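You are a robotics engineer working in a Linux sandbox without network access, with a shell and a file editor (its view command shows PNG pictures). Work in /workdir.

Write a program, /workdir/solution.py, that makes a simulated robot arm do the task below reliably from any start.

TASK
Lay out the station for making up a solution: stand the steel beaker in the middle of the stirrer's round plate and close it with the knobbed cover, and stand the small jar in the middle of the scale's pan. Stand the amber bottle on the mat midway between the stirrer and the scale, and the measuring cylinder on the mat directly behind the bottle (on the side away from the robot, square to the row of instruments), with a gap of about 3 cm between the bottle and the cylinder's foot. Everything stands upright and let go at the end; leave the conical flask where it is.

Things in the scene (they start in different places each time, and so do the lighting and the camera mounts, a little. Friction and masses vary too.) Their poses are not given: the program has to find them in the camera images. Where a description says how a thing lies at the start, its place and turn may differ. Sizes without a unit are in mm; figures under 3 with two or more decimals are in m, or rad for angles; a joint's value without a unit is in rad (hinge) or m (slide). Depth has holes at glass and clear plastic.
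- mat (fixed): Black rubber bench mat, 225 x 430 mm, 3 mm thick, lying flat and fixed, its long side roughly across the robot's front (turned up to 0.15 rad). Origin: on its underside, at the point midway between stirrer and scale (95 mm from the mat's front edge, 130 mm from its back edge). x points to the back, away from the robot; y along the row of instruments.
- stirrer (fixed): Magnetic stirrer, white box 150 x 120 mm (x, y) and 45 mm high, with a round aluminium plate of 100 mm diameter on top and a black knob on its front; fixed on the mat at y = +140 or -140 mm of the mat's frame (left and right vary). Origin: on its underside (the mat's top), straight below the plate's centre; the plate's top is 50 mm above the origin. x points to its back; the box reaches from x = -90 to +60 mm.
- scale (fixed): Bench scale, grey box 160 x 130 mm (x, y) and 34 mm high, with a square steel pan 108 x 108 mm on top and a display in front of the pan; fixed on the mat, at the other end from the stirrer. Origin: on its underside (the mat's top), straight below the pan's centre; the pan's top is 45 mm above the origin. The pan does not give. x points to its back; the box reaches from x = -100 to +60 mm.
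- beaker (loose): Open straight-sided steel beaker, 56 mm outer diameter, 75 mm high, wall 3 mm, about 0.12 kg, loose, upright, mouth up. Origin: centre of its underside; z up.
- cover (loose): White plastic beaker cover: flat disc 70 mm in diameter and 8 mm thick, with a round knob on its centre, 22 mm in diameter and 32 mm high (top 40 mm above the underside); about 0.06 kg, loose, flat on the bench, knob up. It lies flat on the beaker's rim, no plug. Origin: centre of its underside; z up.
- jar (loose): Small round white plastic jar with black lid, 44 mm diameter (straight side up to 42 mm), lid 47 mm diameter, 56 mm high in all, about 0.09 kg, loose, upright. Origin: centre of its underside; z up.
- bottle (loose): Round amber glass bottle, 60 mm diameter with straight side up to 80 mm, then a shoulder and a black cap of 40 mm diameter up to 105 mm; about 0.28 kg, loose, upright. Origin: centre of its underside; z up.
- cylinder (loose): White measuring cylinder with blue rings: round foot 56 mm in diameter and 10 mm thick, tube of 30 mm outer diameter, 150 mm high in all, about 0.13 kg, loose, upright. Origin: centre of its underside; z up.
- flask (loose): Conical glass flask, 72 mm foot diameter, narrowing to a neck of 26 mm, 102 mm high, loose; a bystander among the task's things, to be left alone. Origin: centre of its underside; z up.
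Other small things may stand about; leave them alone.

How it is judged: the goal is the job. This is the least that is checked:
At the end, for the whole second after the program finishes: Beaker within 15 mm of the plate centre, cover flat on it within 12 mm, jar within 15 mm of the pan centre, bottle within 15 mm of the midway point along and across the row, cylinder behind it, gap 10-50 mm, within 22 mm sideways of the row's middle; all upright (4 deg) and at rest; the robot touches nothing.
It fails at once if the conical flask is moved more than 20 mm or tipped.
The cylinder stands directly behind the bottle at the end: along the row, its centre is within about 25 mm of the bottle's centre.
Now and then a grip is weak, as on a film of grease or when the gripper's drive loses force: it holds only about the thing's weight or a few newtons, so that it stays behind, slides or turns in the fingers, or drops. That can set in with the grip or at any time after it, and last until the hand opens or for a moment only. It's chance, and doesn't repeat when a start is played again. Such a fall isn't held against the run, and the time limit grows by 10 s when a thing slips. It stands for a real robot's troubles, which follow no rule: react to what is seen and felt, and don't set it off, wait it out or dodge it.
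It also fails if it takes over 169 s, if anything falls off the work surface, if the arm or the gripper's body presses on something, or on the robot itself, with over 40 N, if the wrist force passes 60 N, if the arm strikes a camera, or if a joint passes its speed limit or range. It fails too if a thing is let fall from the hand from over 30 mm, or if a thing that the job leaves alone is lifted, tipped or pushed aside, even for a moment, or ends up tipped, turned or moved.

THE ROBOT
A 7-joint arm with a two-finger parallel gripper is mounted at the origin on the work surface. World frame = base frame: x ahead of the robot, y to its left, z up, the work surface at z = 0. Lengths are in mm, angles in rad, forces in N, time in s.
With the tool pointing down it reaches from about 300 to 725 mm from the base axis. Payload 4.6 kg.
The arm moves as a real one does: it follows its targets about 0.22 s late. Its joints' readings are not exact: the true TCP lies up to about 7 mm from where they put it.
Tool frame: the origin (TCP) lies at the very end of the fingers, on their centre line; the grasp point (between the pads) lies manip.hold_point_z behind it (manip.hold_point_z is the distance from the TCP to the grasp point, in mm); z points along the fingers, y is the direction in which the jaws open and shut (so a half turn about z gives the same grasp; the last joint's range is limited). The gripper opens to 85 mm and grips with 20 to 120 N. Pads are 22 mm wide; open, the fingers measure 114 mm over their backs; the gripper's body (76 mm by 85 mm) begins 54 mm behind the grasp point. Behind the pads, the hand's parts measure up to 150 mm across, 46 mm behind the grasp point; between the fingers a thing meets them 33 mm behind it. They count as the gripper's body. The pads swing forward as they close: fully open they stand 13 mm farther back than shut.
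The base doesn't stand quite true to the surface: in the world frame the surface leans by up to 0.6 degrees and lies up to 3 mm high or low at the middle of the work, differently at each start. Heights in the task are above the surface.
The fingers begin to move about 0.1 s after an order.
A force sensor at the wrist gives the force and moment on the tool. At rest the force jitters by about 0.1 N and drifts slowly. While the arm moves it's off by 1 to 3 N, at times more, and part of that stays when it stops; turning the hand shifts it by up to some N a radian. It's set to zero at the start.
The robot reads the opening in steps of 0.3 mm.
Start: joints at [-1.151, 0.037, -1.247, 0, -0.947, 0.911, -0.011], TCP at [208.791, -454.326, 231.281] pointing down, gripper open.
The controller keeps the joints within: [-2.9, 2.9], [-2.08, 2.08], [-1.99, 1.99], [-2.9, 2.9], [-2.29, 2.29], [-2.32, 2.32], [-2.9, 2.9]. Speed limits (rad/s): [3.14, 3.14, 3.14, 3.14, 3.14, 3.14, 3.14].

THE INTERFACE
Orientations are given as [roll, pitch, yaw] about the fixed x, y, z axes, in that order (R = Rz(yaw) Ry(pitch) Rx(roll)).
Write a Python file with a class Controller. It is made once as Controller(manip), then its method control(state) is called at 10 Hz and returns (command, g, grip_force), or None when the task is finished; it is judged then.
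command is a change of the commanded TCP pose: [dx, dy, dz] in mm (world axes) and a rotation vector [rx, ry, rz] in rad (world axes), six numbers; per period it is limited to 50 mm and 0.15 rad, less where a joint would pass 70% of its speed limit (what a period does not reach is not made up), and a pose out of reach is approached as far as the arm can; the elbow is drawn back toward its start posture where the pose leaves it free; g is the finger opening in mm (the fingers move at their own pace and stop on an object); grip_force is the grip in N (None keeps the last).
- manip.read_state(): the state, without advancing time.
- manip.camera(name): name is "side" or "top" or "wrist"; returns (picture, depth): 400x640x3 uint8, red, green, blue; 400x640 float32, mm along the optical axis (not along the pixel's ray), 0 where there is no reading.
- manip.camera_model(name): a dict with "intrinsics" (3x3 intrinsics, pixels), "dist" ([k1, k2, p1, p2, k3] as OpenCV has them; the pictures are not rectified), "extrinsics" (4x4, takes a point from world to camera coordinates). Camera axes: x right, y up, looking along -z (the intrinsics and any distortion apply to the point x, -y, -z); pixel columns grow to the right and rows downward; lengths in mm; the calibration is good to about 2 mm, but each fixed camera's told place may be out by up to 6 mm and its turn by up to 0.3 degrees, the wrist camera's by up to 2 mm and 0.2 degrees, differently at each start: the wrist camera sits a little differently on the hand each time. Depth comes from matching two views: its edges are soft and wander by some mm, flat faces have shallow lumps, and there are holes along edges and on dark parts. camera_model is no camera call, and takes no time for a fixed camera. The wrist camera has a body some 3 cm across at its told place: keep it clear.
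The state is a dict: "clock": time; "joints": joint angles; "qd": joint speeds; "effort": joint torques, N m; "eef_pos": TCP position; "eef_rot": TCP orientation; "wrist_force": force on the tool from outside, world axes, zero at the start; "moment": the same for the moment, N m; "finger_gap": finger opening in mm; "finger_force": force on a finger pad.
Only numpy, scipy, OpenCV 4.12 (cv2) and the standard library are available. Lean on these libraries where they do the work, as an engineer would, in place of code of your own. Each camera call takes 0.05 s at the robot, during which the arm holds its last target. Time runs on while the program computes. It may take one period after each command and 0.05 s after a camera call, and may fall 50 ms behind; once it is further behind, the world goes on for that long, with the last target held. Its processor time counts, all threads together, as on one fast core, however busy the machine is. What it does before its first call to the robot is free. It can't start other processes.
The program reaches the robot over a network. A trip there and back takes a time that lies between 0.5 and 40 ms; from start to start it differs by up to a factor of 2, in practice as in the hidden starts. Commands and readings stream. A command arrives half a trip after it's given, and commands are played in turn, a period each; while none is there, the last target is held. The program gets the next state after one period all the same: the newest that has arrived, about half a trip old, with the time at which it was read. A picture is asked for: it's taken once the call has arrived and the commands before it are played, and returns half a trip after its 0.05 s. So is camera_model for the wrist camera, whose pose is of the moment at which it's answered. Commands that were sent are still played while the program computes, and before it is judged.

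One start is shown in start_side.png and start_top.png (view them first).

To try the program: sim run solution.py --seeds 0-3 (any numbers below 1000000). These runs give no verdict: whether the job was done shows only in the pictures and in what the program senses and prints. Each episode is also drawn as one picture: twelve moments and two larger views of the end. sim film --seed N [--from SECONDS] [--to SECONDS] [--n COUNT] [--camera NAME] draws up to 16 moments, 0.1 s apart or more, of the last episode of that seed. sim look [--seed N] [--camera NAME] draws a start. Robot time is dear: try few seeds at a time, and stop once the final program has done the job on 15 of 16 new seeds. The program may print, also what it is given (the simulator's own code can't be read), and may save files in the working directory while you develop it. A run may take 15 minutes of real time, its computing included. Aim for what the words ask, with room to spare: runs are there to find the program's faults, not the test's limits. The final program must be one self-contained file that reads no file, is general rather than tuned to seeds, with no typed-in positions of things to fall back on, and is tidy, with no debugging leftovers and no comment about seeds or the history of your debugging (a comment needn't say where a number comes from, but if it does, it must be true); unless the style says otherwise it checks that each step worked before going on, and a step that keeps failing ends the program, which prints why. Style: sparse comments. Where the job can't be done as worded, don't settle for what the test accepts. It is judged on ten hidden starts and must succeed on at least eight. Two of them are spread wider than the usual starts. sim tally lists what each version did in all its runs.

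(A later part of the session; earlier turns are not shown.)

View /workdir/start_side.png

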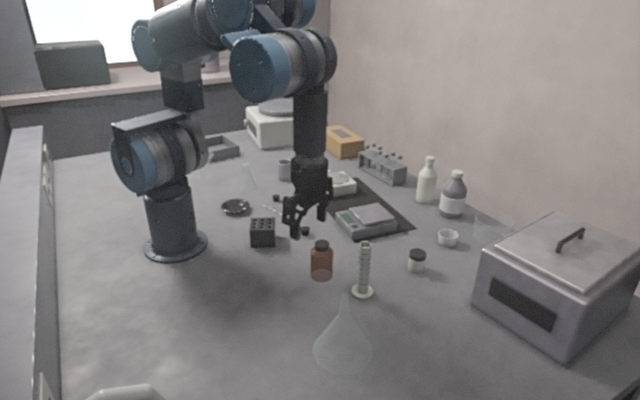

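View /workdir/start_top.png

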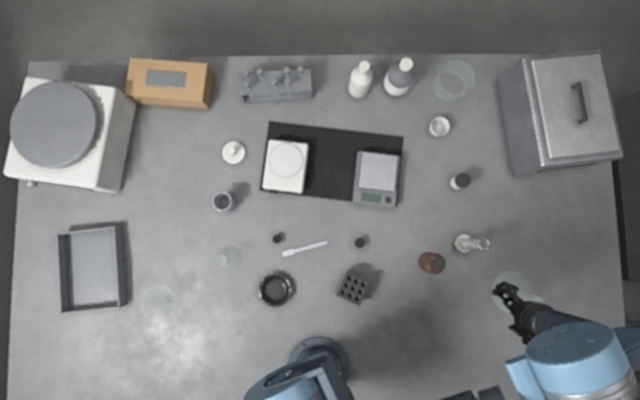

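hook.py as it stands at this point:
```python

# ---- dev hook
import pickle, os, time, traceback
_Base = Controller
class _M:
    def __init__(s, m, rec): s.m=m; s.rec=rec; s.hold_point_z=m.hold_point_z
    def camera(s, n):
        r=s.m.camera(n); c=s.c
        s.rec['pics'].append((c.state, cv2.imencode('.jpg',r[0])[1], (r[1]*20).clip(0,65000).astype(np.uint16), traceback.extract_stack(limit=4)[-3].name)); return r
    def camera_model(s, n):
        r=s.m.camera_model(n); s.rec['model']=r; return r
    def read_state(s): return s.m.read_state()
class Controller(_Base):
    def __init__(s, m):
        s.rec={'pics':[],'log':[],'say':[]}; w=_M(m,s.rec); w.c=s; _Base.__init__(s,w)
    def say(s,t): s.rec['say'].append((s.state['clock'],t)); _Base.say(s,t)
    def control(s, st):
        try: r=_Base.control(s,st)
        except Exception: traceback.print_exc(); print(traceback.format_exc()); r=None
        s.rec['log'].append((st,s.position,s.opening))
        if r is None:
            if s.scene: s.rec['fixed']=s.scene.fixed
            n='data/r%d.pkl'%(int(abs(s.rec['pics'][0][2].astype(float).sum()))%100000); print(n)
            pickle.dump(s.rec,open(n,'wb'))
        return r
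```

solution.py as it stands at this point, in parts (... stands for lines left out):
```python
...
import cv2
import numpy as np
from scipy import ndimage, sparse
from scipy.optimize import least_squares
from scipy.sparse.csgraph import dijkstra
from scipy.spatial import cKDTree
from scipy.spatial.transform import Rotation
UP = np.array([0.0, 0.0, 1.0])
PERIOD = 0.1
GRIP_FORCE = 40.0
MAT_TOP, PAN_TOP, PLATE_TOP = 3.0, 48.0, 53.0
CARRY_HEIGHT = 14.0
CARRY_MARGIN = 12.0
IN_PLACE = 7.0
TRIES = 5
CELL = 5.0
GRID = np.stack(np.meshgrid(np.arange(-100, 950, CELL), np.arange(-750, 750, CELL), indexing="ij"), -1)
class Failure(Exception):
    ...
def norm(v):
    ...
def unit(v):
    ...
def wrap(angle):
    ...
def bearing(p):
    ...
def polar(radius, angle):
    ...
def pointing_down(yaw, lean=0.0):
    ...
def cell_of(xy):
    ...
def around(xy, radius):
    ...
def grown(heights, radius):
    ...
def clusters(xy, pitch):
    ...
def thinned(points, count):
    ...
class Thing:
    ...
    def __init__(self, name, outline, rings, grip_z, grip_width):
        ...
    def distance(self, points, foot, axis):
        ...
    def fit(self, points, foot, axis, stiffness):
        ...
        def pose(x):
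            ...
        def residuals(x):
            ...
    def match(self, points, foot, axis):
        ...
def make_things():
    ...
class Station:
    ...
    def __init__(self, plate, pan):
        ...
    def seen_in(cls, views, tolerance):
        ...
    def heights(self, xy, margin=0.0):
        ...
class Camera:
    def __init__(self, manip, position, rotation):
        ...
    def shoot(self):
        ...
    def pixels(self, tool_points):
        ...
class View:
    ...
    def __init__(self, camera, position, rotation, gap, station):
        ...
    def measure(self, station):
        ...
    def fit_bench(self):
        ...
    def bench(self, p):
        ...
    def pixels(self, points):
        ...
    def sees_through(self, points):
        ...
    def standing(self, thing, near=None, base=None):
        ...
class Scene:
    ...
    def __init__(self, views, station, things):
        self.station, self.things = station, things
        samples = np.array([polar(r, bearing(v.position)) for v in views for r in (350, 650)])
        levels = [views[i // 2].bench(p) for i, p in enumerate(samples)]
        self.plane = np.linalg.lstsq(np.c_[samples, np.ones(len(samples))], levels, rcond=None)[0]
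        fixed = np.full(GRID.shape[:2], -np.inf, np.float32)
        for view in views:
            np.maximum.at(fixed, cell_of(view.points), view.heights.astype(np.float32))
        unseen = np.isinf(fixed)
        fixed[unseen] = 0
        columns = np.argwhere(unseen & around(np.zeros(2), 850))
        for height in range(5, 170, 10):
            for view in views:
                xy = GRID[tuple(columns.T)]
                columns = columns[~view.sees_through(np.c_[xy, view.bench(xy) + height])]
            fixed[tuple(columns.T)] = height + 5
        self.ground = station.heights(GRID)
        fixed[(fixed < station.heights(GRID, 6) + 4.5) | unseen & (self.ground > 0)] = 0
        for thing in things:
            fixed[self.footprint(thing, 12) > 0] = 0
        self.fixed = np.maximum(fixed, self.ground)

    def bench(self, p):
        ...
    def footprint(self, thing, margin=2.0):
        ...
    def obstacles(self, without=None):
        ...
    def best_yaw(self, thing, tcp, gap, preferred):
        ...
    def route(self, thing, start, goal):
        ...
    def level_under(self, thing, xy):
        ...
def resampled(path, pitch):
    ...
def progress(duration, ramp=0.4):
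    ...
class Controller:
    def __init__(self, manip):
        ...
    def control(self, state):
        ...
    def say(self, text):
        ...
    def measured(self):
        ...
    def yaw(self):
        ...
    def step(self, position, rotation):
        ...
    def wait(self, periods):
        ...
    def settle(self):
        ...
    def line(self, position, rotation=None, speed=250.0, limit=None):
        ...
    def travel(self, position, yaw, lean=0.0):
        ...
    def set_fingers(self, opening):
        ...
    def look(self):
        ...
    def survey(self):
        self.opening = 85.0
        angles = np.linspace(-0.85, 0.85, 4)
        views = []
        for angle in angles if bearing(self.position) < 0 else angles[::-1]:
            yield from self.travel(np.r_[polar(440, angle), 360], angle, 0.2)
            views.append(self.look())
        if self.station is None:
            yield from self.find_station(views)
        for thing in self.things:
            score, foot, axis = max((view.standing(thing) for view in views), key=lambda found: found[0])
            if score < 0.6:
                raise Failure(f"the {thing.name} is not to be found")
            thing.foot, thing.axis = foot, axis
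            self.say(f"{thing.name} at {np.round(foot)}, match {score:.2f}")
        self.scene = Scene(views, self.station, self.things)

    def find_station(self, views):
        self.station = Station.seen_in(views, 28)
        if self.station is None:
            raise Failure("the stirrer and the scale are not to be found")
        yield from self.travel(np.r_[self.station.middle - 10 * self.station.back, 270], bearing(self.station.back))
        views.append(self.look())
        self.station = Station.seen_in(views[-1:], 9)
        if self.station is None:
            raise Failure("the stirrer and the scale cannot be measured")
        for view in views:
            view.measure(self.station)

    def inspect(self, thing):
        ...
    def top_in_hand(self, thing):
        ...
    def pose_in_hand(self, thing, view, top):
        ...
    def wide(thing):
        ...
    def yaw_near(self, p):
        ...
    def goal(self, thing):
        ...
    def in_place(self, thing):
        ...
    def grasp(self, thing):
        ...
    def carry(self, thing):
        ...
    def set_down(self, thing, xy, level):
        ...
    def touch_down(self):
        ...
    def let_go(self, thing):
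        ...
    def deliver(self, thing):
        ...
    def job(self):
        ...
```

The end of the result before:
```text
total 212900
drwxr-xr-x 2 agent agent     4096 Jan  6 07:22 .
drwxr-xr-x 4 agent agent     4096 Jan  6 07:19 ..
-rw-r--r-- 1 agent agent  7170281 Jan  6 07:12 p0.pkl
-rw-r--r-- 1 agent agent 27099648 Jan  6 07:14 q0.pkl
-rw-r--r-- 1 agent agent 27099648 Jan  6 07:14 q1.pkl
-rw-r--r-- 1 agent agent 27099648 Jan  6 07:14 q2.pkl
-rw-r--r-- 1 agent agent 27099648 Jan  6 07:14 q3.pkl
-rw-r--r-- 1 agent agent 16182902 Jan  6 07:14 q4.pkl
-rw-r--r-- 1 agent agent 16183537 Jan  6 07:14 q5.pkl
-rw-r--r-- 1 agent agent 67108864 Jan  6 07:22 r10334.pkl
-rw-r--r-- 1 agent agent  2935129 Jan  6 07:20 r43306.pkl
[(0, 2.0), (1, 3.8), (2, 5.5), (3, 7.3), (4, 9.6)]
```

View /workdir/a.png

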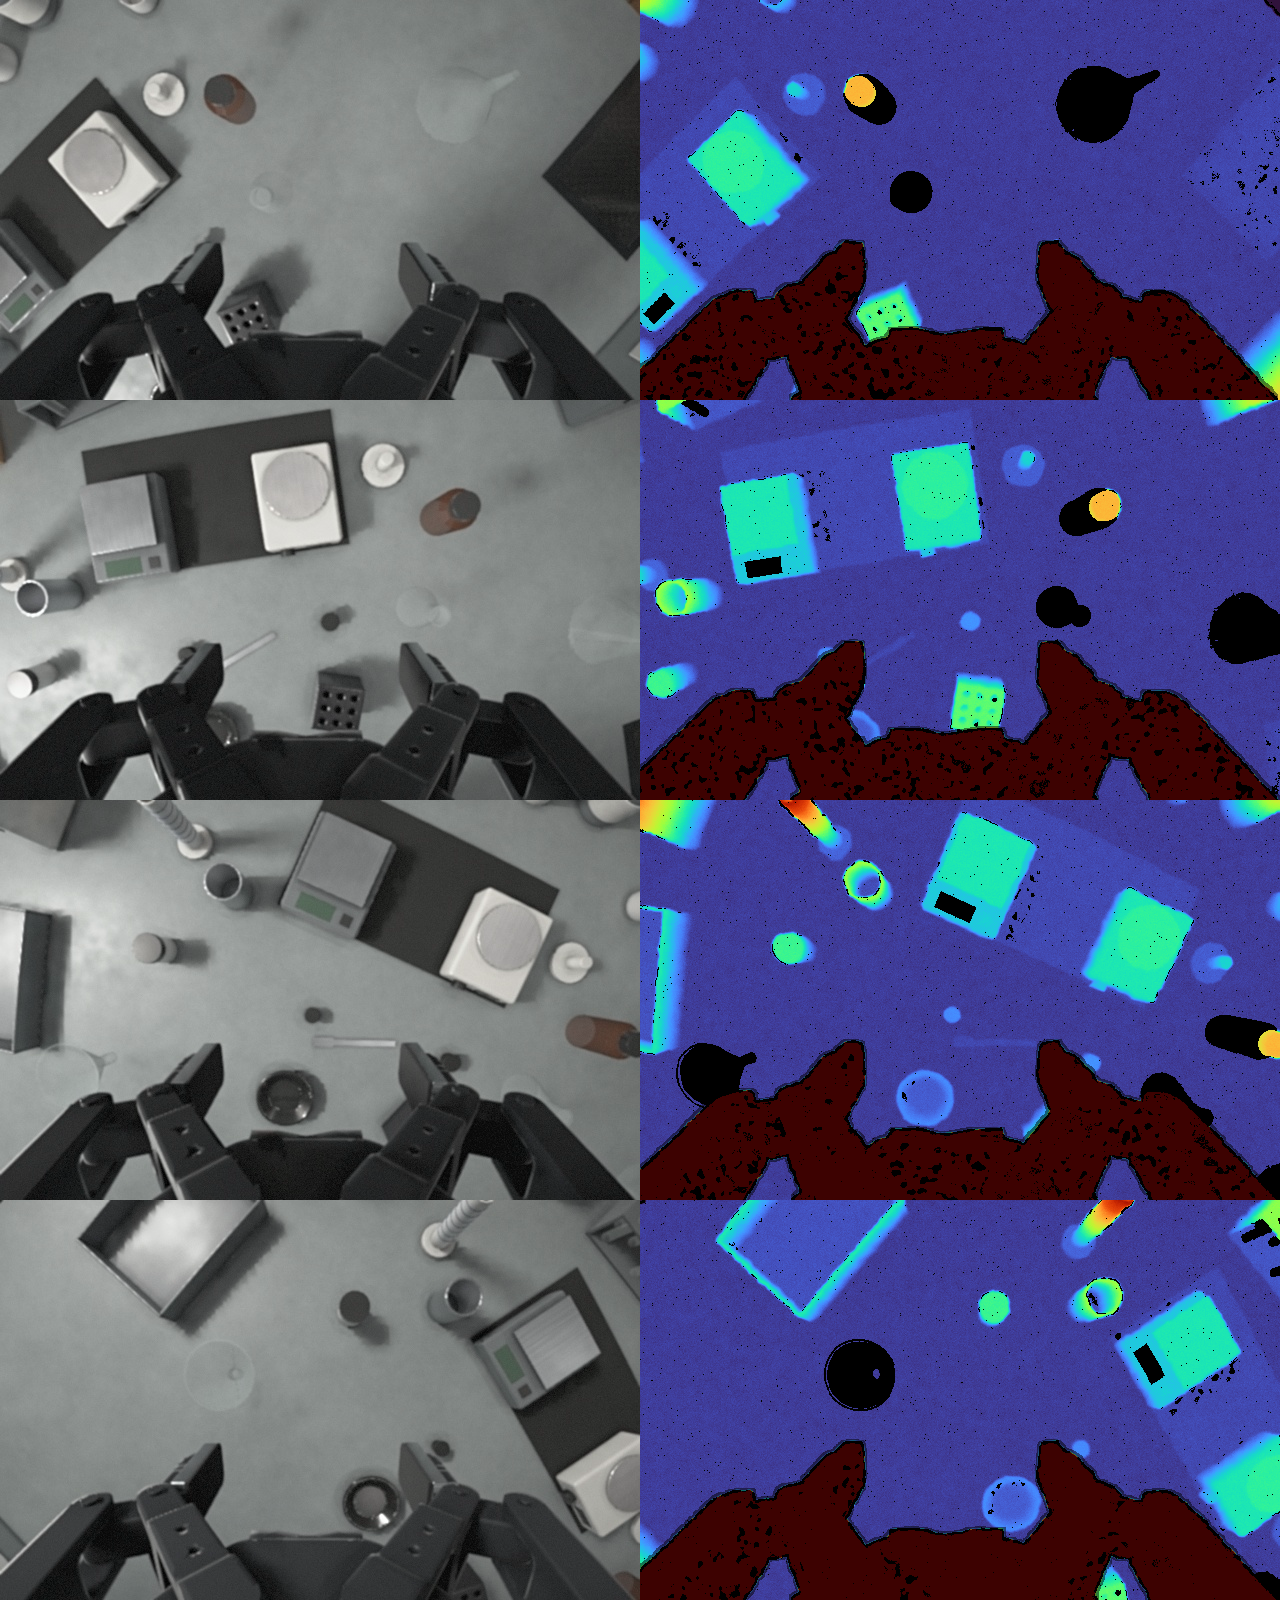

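```bash
cd /workdir; rm data/r*; python3 - <<'E'
s=open('solution.py').read()
a=s.index("        angles = np.linspace(-0.85"); b=s.index("        if self.station is None:\n            yield from self.find")
s=s[:a]+'''        side = -1 if bearing(self.position) < 0 else 1
        views = []
        for radius, angle, lean in SURVEY:
            yield from self.travel(np.r_[polar(radius, side * angle), 350], side * angle, lean)
            views.append(self.look())
'''+s[b:]
s=s.replace("TRIES = 5\n","""TRIES = 5
# Viewpoints that cover the arm's reach, as (radius, bearing, outward lean).
SURVEY = ((420, 0.85, 0.15), (420, 0.28, 0.15), (420, -0.28, 0.15), (420, -0.85, 0.15),
          (590, -0.6, 0.3), (590, 0.0, 0.3), (590, 0.6, 0.3))
""")
s=s.replace("for r in (350, 650)])","for r in norm(v.position[:2]) + np.array([-50, 150])])")
open('solution.py','w').write(s)
s=open('hook.py').read()
a=s.index("        s.rec['pics'].append");b=s.index("    def camera_model")
s=s[:a]+"        s.rec['pics'].append((c.state, r[0], r[1], traceback.extract_stack(limit=4)[-3].name)); return r\n"+s[b:]
s=s.replace("            pickle.dump","""            s.rec['pics']=[(a,cv2.imencode('.jpg',b)[1],cv2.imencode('.png',(c*20).clip(0,65000).astype(np.uint16)//(1 if w=='__init__' else 8)*(1 if w=='__init__' else 8))[1],w) for a,b,c,w in s.rec['pics']]
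            pickle.dump""")
open('hook.py','w').write(s)
E
cat solution.py hook.py > dev.py; sim run dev.py --seeds 2-5; ls -la data
```

```text
seed 2: ran (86.91 s, 1.77 s of it while the program computed)
  peaks (forces smoothed over 0.04 s; joint_speed as a share of its limit): {'wrist_N': 18.99, 'joint_speed': 0.33}
  printed:
      15.2 s  cylinder at [ 543. -315.    0.], match 0.99
      15.2 s  bottle at [450. 171.   1.], match 1.00
      15.2 s  jar at [600. 399.   3.], match 1.00
      15.2 s  beaker at [ 432. -282.   -1.], match 0.99
      15.2 s  cover at [ 495. -472.    0.], match 0.99
      26.6 s  cylinder in hand [  -0.4   -0.3 -110. ] [0.007 0.012 1.   ] drop 14.9
      31.0 s  the cylinder is in place, 1.8 mm off
      38.8 s  bottle in hand [  1.6  -0.4 -90.6] [-0.021  0.     1.   ] drop 25.4
      43.3 s  the bottle is in place, 0.3 mm off
      52.3 s  jar in hand [  1.   -0.5 -17. ] [-0.018  0.005  1.   ] drop 14.5
      56.7 s  the jar is in place, 0.8 mm off
      66.1 s  beaker in hand [ -0.7  -0.5 -38.2] [-0.007  0.002  1.   ] drop 13.1
      70.3 s  the beaker is in place, 1.4 mm off
      80.5 s  cover in hand [  0.   -0.4 -13.3] [-0.011  0.002  1.   ] drop 14.0
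      84.8 s  the cover is in place, 0.6 mm off
      84.8 s  the station is laid out
    data/r34761.pkl
seed 3: ran (97.95 s, 1.56 s of it while the program computed)
  peaks (forces smoothed over 0.04 s; joint_speed as a share of its limit): {'wrist_N': 20.0, 'joint_speed': 0.24}
  printed:
      15.0 s  cylinder at [531. 322.   4.], match 0.99
      15.0 s  bottle at [666. 287.   6.], match 1.00
      15.0 s  jar at [ 388. -362.   -1.], match 1.00
      15.0 s  beaker at [ 349. -281.   -2.], match 0.93
      15.0 s  cover at [ 578. -411.    3.], match 0.99
      26.9 s  cylinder in hand [   1.6    0.2 -110.1] [-0.003  0.003  1.   ] drop 19.0
      31.3 s  the cylinder is in place, 1.9 mm off
      37.4 s  the bottle slips in the fingers
      38.1 s  bottle in hand [  3.    0.7 -96.4] [-0.03  -0.004  1.   ] drop 8.3
      50.6 s  bottle in hand [  1.9  -0.7 -90.5] [-0.028  0.008  1.   ] drop 25.5
      55.1 s  the bottle is in place, 0.4 mm off
      65.7 s  jar in hand [ -0.7   0.6 -17.3] [-0.016 -0.017  1.   ] drop 14.6
      70.0 s  the jar is in place, 1.0 mm off
      79.3 s  beaker in hand [ -0.2   0.  -33.7] [-0.022  0.007  1.   ] drop 16.6
      83.4 s  the beaker is in place, 1.3 mm off
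      91.3 s  cover in hand [  0.2   0.4 -12.9] [-0.022  0.004  1.   ] drop 14.2
      95.7 s  the cover is in place, 1.1 mm off
      95.7 s  the station is laid out
    data/r50049.pkl
seed 4: ran (97.61 s, 1.99 s of it while the program computed)
  peaks (forces smoothed over 0.04 s; joint_speed as a share of its limit): {'wrist_N': 15.23, 'joint_speed': 0.28}
  printed:
      15.2 s  cylinder at [ 626. -368.    7.], match 0.98
      15.2 s  bottle at [ 569. -272.    6.], match 1.00
      15.2 s  jar at [612. 269.   4.], match 1.00
      15.2 s  beaker at [ 455. -287.    6.], match 1.00
      15.2 s  cover at [462. 402.   6.], match 0.99
      30.8 s  cylinder in hand [   0.3   -1.  -110.3] [-0.008  0.007  1.   ] drop 15.6
      35.5 s  the cylinder is in place, 1.5 mm off
      46.1 s  bottle in hand [  0.5  -0.7 -90.7] [-0.008  0.008  1.   ] drop 25.5
      50.6 s  the bottle is in place, 0.9 mm off
      59.0 s  jar in hand [  0.3  -0.  -17.4] [-0.001  0.002  1.   ] drop 15.1
      63.5 s  the jar is in place, 1.2 mm off
      73.9 s  beaker in hand [  0.3  -0.5 -34.7] [0.005 0.009 1.   ] drop 17.0
      78.1 s  the beaker is in place, 1.4 mm off
      90.9 s  cover in hand [ -0.4  -0.3 -13.6] [-0.004  0.002  1.   ] drop 13.7
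      95.2 s  the cover is in place, 0.9 mm off
      95.2 s  the station is laid out
    data/r87598.pkl
seed 5: ran (101.07 s, 1.83 s of it while the program computed)
  peaks (forces smoothed over 0.04 s; joint_speed as a share of its limit): {'wrist_N': 19.42, 'joint_speed': 0.25}
  printed:
      15.4 s  cylinder at [413. 399.   9.], match 0.99
      15.4 s  bottle at [540. 432.  10.], match 1.00
      15.4 s  jar at [ 313. -355.    1.], match 1.00
      15.4 s  beaker at [ 350. -267.    1.], match 0.93
      15.4 s  cover at [ 580. -270.    3.], match 0.99
      26.8 s  cylinder in hand [  -0.     1.3 -110.7] [ 0.001 -0.006  1.   ] drop 15.9
      31.3 s  the cylinder is in place, 1.9 mm off
      41.7 s  bottle in hand [  1.7  -0.2 -91. ] [-0.018 -0.005  1.   ] drop 25.3
      46.3 s  the bottle is in place, 1.3 mm off
      58.6 s  jar in hand [ -0.4   0.3 -18. ] [-0.003 -0.01   1.   ] drop 16.3
      63.1 s  the jar is in place, 1.4 mm off
      77.0 s  beaker in hand [ -0.9  -0.  -34.9] [-0.004 -0.003  1.   ] drop 18.0
      81.2 s  the beaker is in place, 1.2 mm off
      94.0 s  cover in hand [ -0.8  -0.6 -13.8] [ 0.002 -0.007  1.   ] drop 13.4
      98.5 s  the cover is in place, 1.1 mm off
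      98.5 s  the station is laid out
    data/r50928.pkl
seed 2 drawn, picture: /workdir/pics/film_13_2.png
seed 3 drawn, picture: /workdir/pics/film_13_3.png
seed 4 drawn, picture: /workdir/pics/film_13_4.png
seed 5 drawn, picture: /workdir/pics/film_13_5.png
4 run
total 292236
drwxr-xr-x 2 agent agent     4096 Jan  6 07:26 .
drwxr-xr-x 4 agent agent     4096 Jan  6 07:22 ..
-rw-r--r-- 1 agent agent  7170281 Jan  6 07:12 p0.pkl
-rw-r--r-- 1 agent agent 27099648 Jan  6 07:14 q0.pkl
-rw-r--r-- 1 agent agent 27099648 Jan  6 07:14 q1.pkl
-rw-r--r-- 1 agent agent 27099648 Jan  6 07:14 q2.pkl
-rw-r--r-- 1 agent agent 27099648 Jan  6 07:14 q3.pkl
-rw-r--r-- 1 agent agent 16182902 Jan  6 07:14 q4.pkl
-rw-r--r-- 1 agent agent 16183537 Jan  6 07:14 q5.pkl
-rw-r--r-- 1 agent agent 31170138 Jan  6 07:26 r34761.pkl
-rw-r--r-- 1 agent agent 37335671 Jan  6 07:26 r50049.pkl
-rw-r--r-- 1 agent agent 43231979 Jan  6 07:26 r50928.pkl
-rw-r--r-- 1 agent agent 39541338 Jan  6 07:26 r87598.pkl
```

```bash
cd /workdir; cat > tr.py <<'E'
import sys,pickle,numpy as np
np.set_printoptions(precision=1,suppress=True,linewidth=150)
d=pickle.load(open(sys.argv[1],'rb'))
for st,p,o in d['log']:
    if float(sys.argv[2])<st['clock']<float(sys.argv[3]): print('%.2f'%st['clock'],st['eef_pos'],p,st['wrist_force'],'gap %.1f ff %.1f'%(st['finger_gap'],st['finger_force']),o)
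E
cat > mp.py <<'E'
import sys,pickle,numpy as np,cv2
out=[]
for f in sys.argv[1:]:
    d=pickle.load(open(f,'rb'));H=d['fixed']
    im=cv2.resize(cv2.applyColorMap(np.clip((H+10)/170*255,0,255).astype(np.uint8),cv2.COLORMAP_TURBO),None,fx=3,fy=3,interpolation=0)
    for st,p,o in d['log']:
        q=st['eef_pos'];cv2.circle(im,(int((q[1]+752)*.6),int((q[0]+102)*.6)),1,(255,255,255) if o==0 else (0,0,0),-1)
    out.append(im[::-1,::-1])
while len(out)%2: out.append(out[0]*0)
cv2.imwrite('a.png',np.vstack([np.hstack(out[i:i+2]) for i in range(0,len(out),2)]))
E
python3 tr.py data/r50049.pkl 25.5 30.5; echo; python3 tr.py data/r50049.pkl 33.5 41;  python3 mp.py data/r*
```

View /workdir/a.png

```text
25.60 [709.8 -21.2 142.8] [708.9 -58.4 142.2] [-1.   0.2 -0.9] gap 29.4 ff 39.5 0.0
25.70 [710.  -31.1 143.2] [705.6 -73.1 140.6] [-1.   0.  -1.4] gap 29.4 ff 39.5 0.0
25.85 [709.4 -48.5 142.6] [701.1 -82.6 136. ] [-0.4 -0.2 -1.2] gap 29.4 ff 39.5 0.0
25.95 [708.2 -59.6 142.1] [695.9 -89.9 135.9] [-0.7 -0.4 -2. ] gap 29.4 ff 39.5 0.0
26.10 [704.1 -75.  138.6] [691.3 -95.2 135.8] [-0.7  1.  -2.4] gap 29.4 ff 39.5 0.0
26.20 [700.5 -82.2 137.1] [689.3 -97.4 135.8] [-0.5  0.6 -1.6] gap 29.4 ff 39.5 0.0
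26.35 [694.7 -90.9 136.5] [689.3 -97.4 135.8] [-0.6  0.2 -1.5] gap 29.4 ff 39.5 0.0
26.45 [692.2 -94.2 136.3] [689.3 -97.4 135.8] [-0.5  0.4 -1.5] gap 29.4 ff 39.5 0.0
26.55 [690.6 -96.1 136.2] [689.3 -97.4 135.8] [-0.9  0.1 -1.4] gap 29.4 ff 39.5 0.0
26.65 [689.9 -96.9 136.1] [689.3 -97.4 135.8] [-1.   0.1 -1.6] gap 29.4 ff 39.5 0.0
26.75 [689.6 -97.2 136. ] [689.3 -97.4 135.8] [-0.5  0.4 -1.3] gap 29.4 ff 39.5 0.0
26.85 [689.5 -97.3 136. ] [689.1 -97.4 134. ] [-0.6  0.4 -1.6] gap 29.4 ff 39.5 0.0
27.06 [689.4 -97.5 136. ] [688.8 -97.5 130.5] [-0.6  0.2 -1.5] gap 29.4 ff 39.5 0.0
27.16 [689.4 -97.5 135.4] [688.3 -97.5 125.3] [-0.9  0.  -1.4] gap 29.4 ff 39.5 0.0
27.26 [689.2 -97.6 133.5] [687.9 -97.5 121.7] [-1.   0.4 -1.7] gap 29.4 ff 39.5 0.0
27.36 [688.8 -97.6 130. ] [687.7 -97.6 120. ] [-0.8  0.3 -1.4] gap 29.4 ff 39.5 0.0
27.46 [688.4 -97.6 126.2] [687.7 -97.6 120. ] [-0.7  0.2 -2. ] gap 29.4 ff 39.5 0.0
27.56 [688.  -97.7 123.1] [687.7 -97.6 120. ] [-0.7  0.4 -2.2] gap 29.4 ff 39.5 0.0
27.66 [687.8 -97.7 121.4] [687.7 -97.6 120. ] [-0.9 -0.1 -1.4] gap 29.4 ff 39.5 0.0
27.76 [687.8 -97.7 120.8] [687.7 -97.6 120. ] [-0.7 -0.1 -1.4] gap 29.4 ff 39.5 0.0
27.86 [687.8 -97.7 120.5] [687.7 -97.6 119.4] [-0.7 -0.1 -1.3] gap 29.4 ff 39.5 0.0
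27.96 [687.8 -97.7 120.4] [687.7 -97.6 118.8] [-0.7  0.  -1.2] gap 29.4 ff 39.5 0.0
28.06 [687.8 -97.8 120.2] [687.7 -97.6 118.2] [-0.7  0.3 -1.4] gap 29.4 ff 39.5 0.0
28.16 [687.8 -97.8 119.8] [687.7 -97.6 117.6] [-0.7 -0.  -1.4] gap 29.4 ff 39.5 0.0
28.26 [687.9 -97.8 119.3] [687.7 -97.6 117. ] [-0.9  0.1 -1.5] gap 29.4 ff 39.5 0.0
28.36 [687.9 -97.8 118.8] [687.7 -97.6 116.4] [-1.1  0.3 -1.1] gap 29.4 ff 39.5 0.0
28.46 [687.9 -97.8 118.4] [687.7 -97.6 115.8] [-0.7  0.4 -1.3] gap 29.4 ff 39.5 0.0
28.56 [687.9 -97.8 117.7] [687.7 -97.6 115.2] [-0.9  0.3 -1.3] gap 29.4 ff 39.5 0.0
28.66 [687.9 -97.8 117.1] [687.9 -97.8 117.1] [-1.3 -0.7  5.6] gap 29.4 ff 40.1 0.0
28.76 [688.2 -97.9 117.1] [687.9 -97.8 117.1] [-2.8 -0.4 11.4] gap 29.4 ff 40.5 46.0
28.86 [688.1 -98.  117.1] [687.9 -97.8 117.1] [-2.9 -0.2 10.9] gap 29.4 ff 40.5 46.0
28.96 [687.9 -98.  116.4] [687.9 -97.8 117.1] [-0.7  0.3 -0.1] gap 42.7 ff 0.0 46.0
29.06 [687.9 -98.  116.6] [687.9 -97.8 117.1] [-0.8  0.3 -0.3] gap 45.9 ff 0.0 46.0
29.16 [688.  -98.  116.9] [687.9 -97.8 119.9] [-0.7  0.3 -0.3] gap 45.9 ff 0.0 46.0
29.26 [688.  -98.  117.2] [687.9 -97.8 125.4] [-0.7  0.3 -0. ] gap 45.9 ff 0.0 46.0
29.36 [687.9 -98.  118.2] [687.9 -97.8 133.6] [-0.8  0.   0. ] gap 45.9 ff 0.0 46.0
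29.46 [687.9 -98.  121. ] [687.9 -97.8 144.6] [-0.9  0.5 -0.1] gap 45.9 ff 0.0 46.0
29.56 [687.8 -98.  126.2] [687.9 -97.8 155.6] [-0.8  0.4 -0.6] gap 45.9 ff 0.0 46.0
29.66 [687.9 -98.  134.2] [687.9 -97.8 163.9] [-0.9  0.1 -1. ] gap 45.9 ff 0.0 46.0
29.76 [688.1 -98.1 144.2] [687.9 -97.8 169.4] [-0.4  0.3 -0.5] gap 45.9 ff 0.0 46.0
29.86 [688.1 -98.1 154.1] [687.9 -97.8 172.1] [-0.4 -0.2 -0.2] gap 45.9 ff 0.0 46.0
29.96 [687.9 -98.  162.3] [687.9 -97.8 173.8] [-1.2 -0.   0.6] gap 45.9 ff 0.0 60.0
30.06 [687.9 -98.  167.7] [687.9 -97.8 177.1] [-0.6  0.6  0.1] gap 45.9 ff 0.0 60.0
30.16 [687.9 -98.  171. ] [687.9 -97.8 180.5] [-0.9 -0.1  0.2] gap 58.7 ff 0.0 60.0
30.26 [687.8 -98.  173.9] [687.9 -97.8 182.1] [-1.2  0.3  0. ] gap 60.1 ff 0.0 60.0
30.36 [687.9 -98.  177. ] [687.9 -97.8 182.1] [-0.9 -0.3  0.2] gap 60.1 ff 0.0 60.0
30.46 [688.  -98.  179.7] [687.9 -97.8 187.1] [-0.7 -0.2 -0.2] gap 60.1 ff 0.0 60.0

33.56 [666.  286.5 156.2] [663.8 286.3 155.9] [-1.2 -0.3  0.2] gap 65.9 ff 0.0 66.0
33.66 [665.8 286.5 156.2] [662.5 285.9 155.9] [-0.9  0.2 -0.1] gap 65.9 ff 0.0 66.0
33.76 [665.3 286.5 156.2] [661.9 285.7 155.9] [-0.8 -0.1 -0. ] gap 65.9 ff 0.0 66.0
33.86 [664.1 286.1 156.2] [661.9 285.7 153.4] [-1.1  0.3 -0. ] gap 65.9 ff 0.0 66.0
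33.96 [663.  285.8 156.2] [661.9 285.7 148.3] [-1.1 -0.  -0. ] gap 65.9 ff 0.0 66.0
34.06 [662.5 285.7 155.3] [661.9 285.7 140.6] [-1.  -0.2  0.1] gap 65.9 ff 0.0 66.0
34.16 [662.3 285.6 152.5] [661.9 285.7 130.5] [-1.  -0.4  0. ] gap 65.9 ff 0.0 66.0
34.26 [662.1 285.6 147.4] [661.9 285.7 120.3] [-1.2 -0.  -0.2] gap 65.9 ff 0.0 66.0
34.36 [662.1 285.6 140. ] [661.9 285.7 110.1] [-1.  -0.4  0.2] gap 65.9 ff 0.0 66.0
34.46 [662.  285.5 130.9] [661.9 285.7 102.5] [-1.4 -0.   0.4] gap 65.9 ff 0.0 66.0
34.56 [662.  285.5 121.3] [661.9 285.7  97.4] [-1.   0.2 -0.4] gap 65.9 ff 0.0 66.0
34.66 [662.  285.5 112.5] [661.9 285.7  94.8] [-0.9 -0.1 -0.2] gap 65.9 ff 0.0 66.0
34.76 [662.1 285.6 105.6] [661.9 285.7  94.8] [-1.3 -0.1 -0.6] gap 65.9 ff 0.0 66.0
34.86 [662.  285.5 100.4] [661.9 285.7  94.8] [-1.   0.3 -0.1] gap 65.9 ff 0.0 66.0
34.96 [662.  285.5  97.4] [661.9 285.7  94.8] [-1.   0.2  0.2] gap 65.9 ff 0.0 66.0
35.06 [662.  285.5  96.2] [661.9 285.7  94.8] [-1.3  0.2  0.1] gap 65.9 ff 0.0 66.0
35.16 [662.  285.5  95.6] [661.9 285.7  94.8] [-1.6  0.   0.1] gap 65.9 ff 0.0 66.0
35.26 [661.9 285.5  95.3] [661.9 285.7  94.8] [-1.3  0.   0. ] gap 65.9 ff 0.0 0.0
35.36 [661.8 285.4  94.9] [661.9 285.7  94.8] [-1.3 -0.   0.1] gap 65.9 ff 0.0 0.0
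35.46 [661.6 285.4  94.6] [661.9 285.7  94.8] [-1.4  0.1 -0.2] gap 52.9 ff 0.0 0.0
35.56 [661.6 285.4  94.7] [661.9 285.7  94.8] [-5.1 -0.5 21.1] gap 38.4 ff 40.4 0.0
35.66 [661.8 285.5  94.9] [661.9 285.7  97.3] [-1.   0.   0.9] gap 38.2 ff 40.7 0.0
35.82 [661.8 285.5  94.9] [661.9 285.7 102.1] [-1.   0.1 -2.2] gap 38.2 ff 40.5 0.0
35.92 [661.9 285.6  95.4] [661.9 285.7 106.9] [-1.2  0.3 -3.6] gap 38.2 ff 40.5 0.0
36.07 [662.  285.5  99.2] [661.9 285.7 109.4] [-1.1  0.2 -3.3] gap 38.2 ff 40.5 0.0
36.17 [661.9 285.5 102.2] [661.9 285.7 109.4] [-1.5  0.1 -3.7] gap 38.2 ff 40.5 0.0
36.32 [662.  285.6 107. ] [661.9 285.7 109.4] [-0.9  0.1 -3.3] gap 38.2 ff 40.5 0.0
36.42 [662.  285.6 108.5] [660.5 283.  109.3] [-1.3  0.  -3.4] gap 38.2 ff 40.5 0.0
36.57 [661.9 285.5 109.2] [657.4 276.8 109.3] [-1.3  0.2 -3.5] gap 38.2 ff 40.5 0.0
36.67 [661.2 285.  110.1] [652.9 269.  109.2] [-1.5  0.5 -3.1] gap 38.2 ff 40.5 0.0
36.83 [658.7 280.  109.9] [645.2 258.5 109. ] [-1.4  0.  -3.3] gap 38.2 ff 40.5 0.0
36.92 [656.3 275.2 109.7] [633.1 248.1 108.8] [-1.   0.5 -3.2] gap 38.2 ff 40.5 0.0
37.08 [649.5 264.6 109.6] [619.4 239.9 108.5] [-0.7 -0.2 -3.4] gap 38.2 ff 40.5 0.0
37.17 [643.  257.3 109.5] [605.2 232.6 108.3] [-0.2  0.4 -3.3] gap 38.2 ff 39.9 0.0
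37.33 [628.3 245.9 109.5] [590.9 225.4 108. ] [-0.6  0.2 -3.4] gap 37.6 ff 42.9 0.0
37.42 [618.4 239.7 109.3] [590.9 225.4 108. ] [-0.  -0.5 -3.1] gap 37.6 ff 41.8 0.0
37.58 [601.2 230.5 109.1] [590.9 225.4 108. ] [-1.8 -0.5 -3. ] gap 37.6 ff 41.8 0.0
37.67 [595.3 227.5 109. ] [590.9 225.4 108. ] [-1.2 -0.1 -3.1] gap 37.6 ff 41.8 0.0
37.77 [592.9 226.2 108.6] [590.9 225.4 108. ] [-1.2  0.1 -3. ] gap 37.6 ff 41.8 0.0
37.88 [591.8 225.7 108.3] [590.9 225.4 108. ] [-1.3 -0.2 -3.3] gap 37.6 ff 41.8 0.0
37.98 [591.3 225.4 108.2] [590.9 225.4 108. ] [-1.1  0.3 -3.8] gap 37.6 ff 41.8 0.0
38.08 [591.1 225.3 108.2] [590.4 225.3 107.2] [-1.1  0.2 -3.4] gap 37.6 ff 41.8 0.0
38.28 [590.9 225.3 108.2] [589.4 225.1 105.5] [-1.  -0.1 -3.4] gap 37.6 ff 41.8 0.0
38.38 [590.8 225.2 107.9] [588.4 224.9 103.8] [-1.1  0.1 -3.5] gap 37.6 ff 41.8 0.0
38.48 [590.3 225.  107. ] [587.9 224.8 102.9] [-0.9  0.2 -3.1] gap 37.6 ff 41.8 0.0
38.58 [589.5 224.7 105.7] [587.9 224.8 102.9] [-1.   0.1 -3. ] gap 37.6 ff 41.8 0.0
38.68 [588.8 224.5 104.4] [587.9 224.8 102.9] [-1.2  0.  -3.3] gap 37.6 ff 41.8 0.0
38.78 [588.4 224.3 103.7] [587.9 224.8 102.9] [-1.1  0.3 -3.3] gap 37.6 ff 41.8 0.0
38.88 [588.2 224.2 103.4] [587.9 224.8 102.9] [-1.1 -0.1 -3.1] gap 37.6 ff 41.8 0.0
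38.98 [588.1 224.3 103.3] [587.9 224.8 102.3] [-1.2  0.1 -3.2] gap 37.6 ff 41.8 0.0
39.08 [588.1 224.4 103.2] [587.9 224.8 101.7] [-1.2 -0.1 -3.2] gap 37.6 ff 41.8 0.0
39.18 [588.1 224.5 103.1] [587.9 224.8 101.1] [-0.9 -0.1 -3.1] gap 37.6 ff 41.8 0.0
39.28 [588.1 224.6 102.9] [587.9 224.8 100.5] [-1.2  0.3 -3.3] gap 37.6 ff 41.8 0.0
39.38 [588.1 224.6 102.5] [587.9 224.8  99.9] [-1.   0.2 -3.2] gap 37.6 ff 41.8 0.0
39.48 [588.1 224.6 101.8] [587.9 224.8  99.3] [-1.3  0.1 -3.4] gap 37.6 ff 41.8 0.0
39.58 [588.  224.6 101.1] [587.9 224.8  98.7] [-1.   0.1 -3.1] gap 37.6 ff 41.8 0.0
39.68 [588.  224.6 100.4] [587.9 224.8  98.1] [-1.3  0.1 -2.7] gap 37.6 ff 41.8 0.0
39.78 [588.1 224.6  99.9] [588.1 224.6  99.9] [-2.  -0.8  3.5] gap 37.6 ff 42.4 0.0
39.88 [588.2 224.7  99.9] [588.1 224.6  99.9] [-3.1 -0.7  8.2] gap 37.6 ff 42.9 56.0
39.98 [588.2 224.7  99.9] [588.1 224.6  99.9] [-1.6 -0.3  9.1] gap 37.6 ff 42.9 56.0
40.08 [587.8 224.5  99.4] [588.1 224.6  99.9] [-1.1  0.2  0.2] gap 50.7 ff 0.0 56.0
40.18 [587.7 224.5  99.4] [588.1 224.6  99.9] [-1.3 -0.1 -0. ] gap 56.1 ff 0.0 56.0
40.28 [587.9 224.6  99.7] [588.1 224.6 102.4] [-1.4  0.1  0.2] gap 56.1 ff 0.0 56.0
40.38 [588.  224.6  99.9] [588.1 224.6 107.4] [-1.4  0.1 -0.1] gap 56.1 ff 0.0 56.0
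40.48 [588.2 224.7 100.8] [588.1 224.6 114.9] [-1.2 -0.1 -0.2] gap 56.1 ff 0.0 56.0
40.58 [587.9 224.6 103.1] [588.1 224.6 122.4] [-1.7 -0.5 -0.5] gap 56.1 ff 0.0 56.0
40.68 [588.  224.6 108.1] [588.1 224.6 127.4] [-1.6 -0.2  0. ] gap 56.1 ff 0.0 56.0
40.78 [588.1 224.6 114.7] [588.1 224.6 129.9] [-1.2  0.4  0.3] gap 56.1 ff 0.0 56.0
40.88 [588.2 224.7 121.1] [588.1 224.6 131.6] [-1.7  0.2  0.5] gap 56.1 ff 0.0 66.0
40.98 [588.2 224.7 125.8] [588.1 224.6 134.9] [-1.1 -0.2  0.4] gap 56.1 ff 0.0 66.0
```

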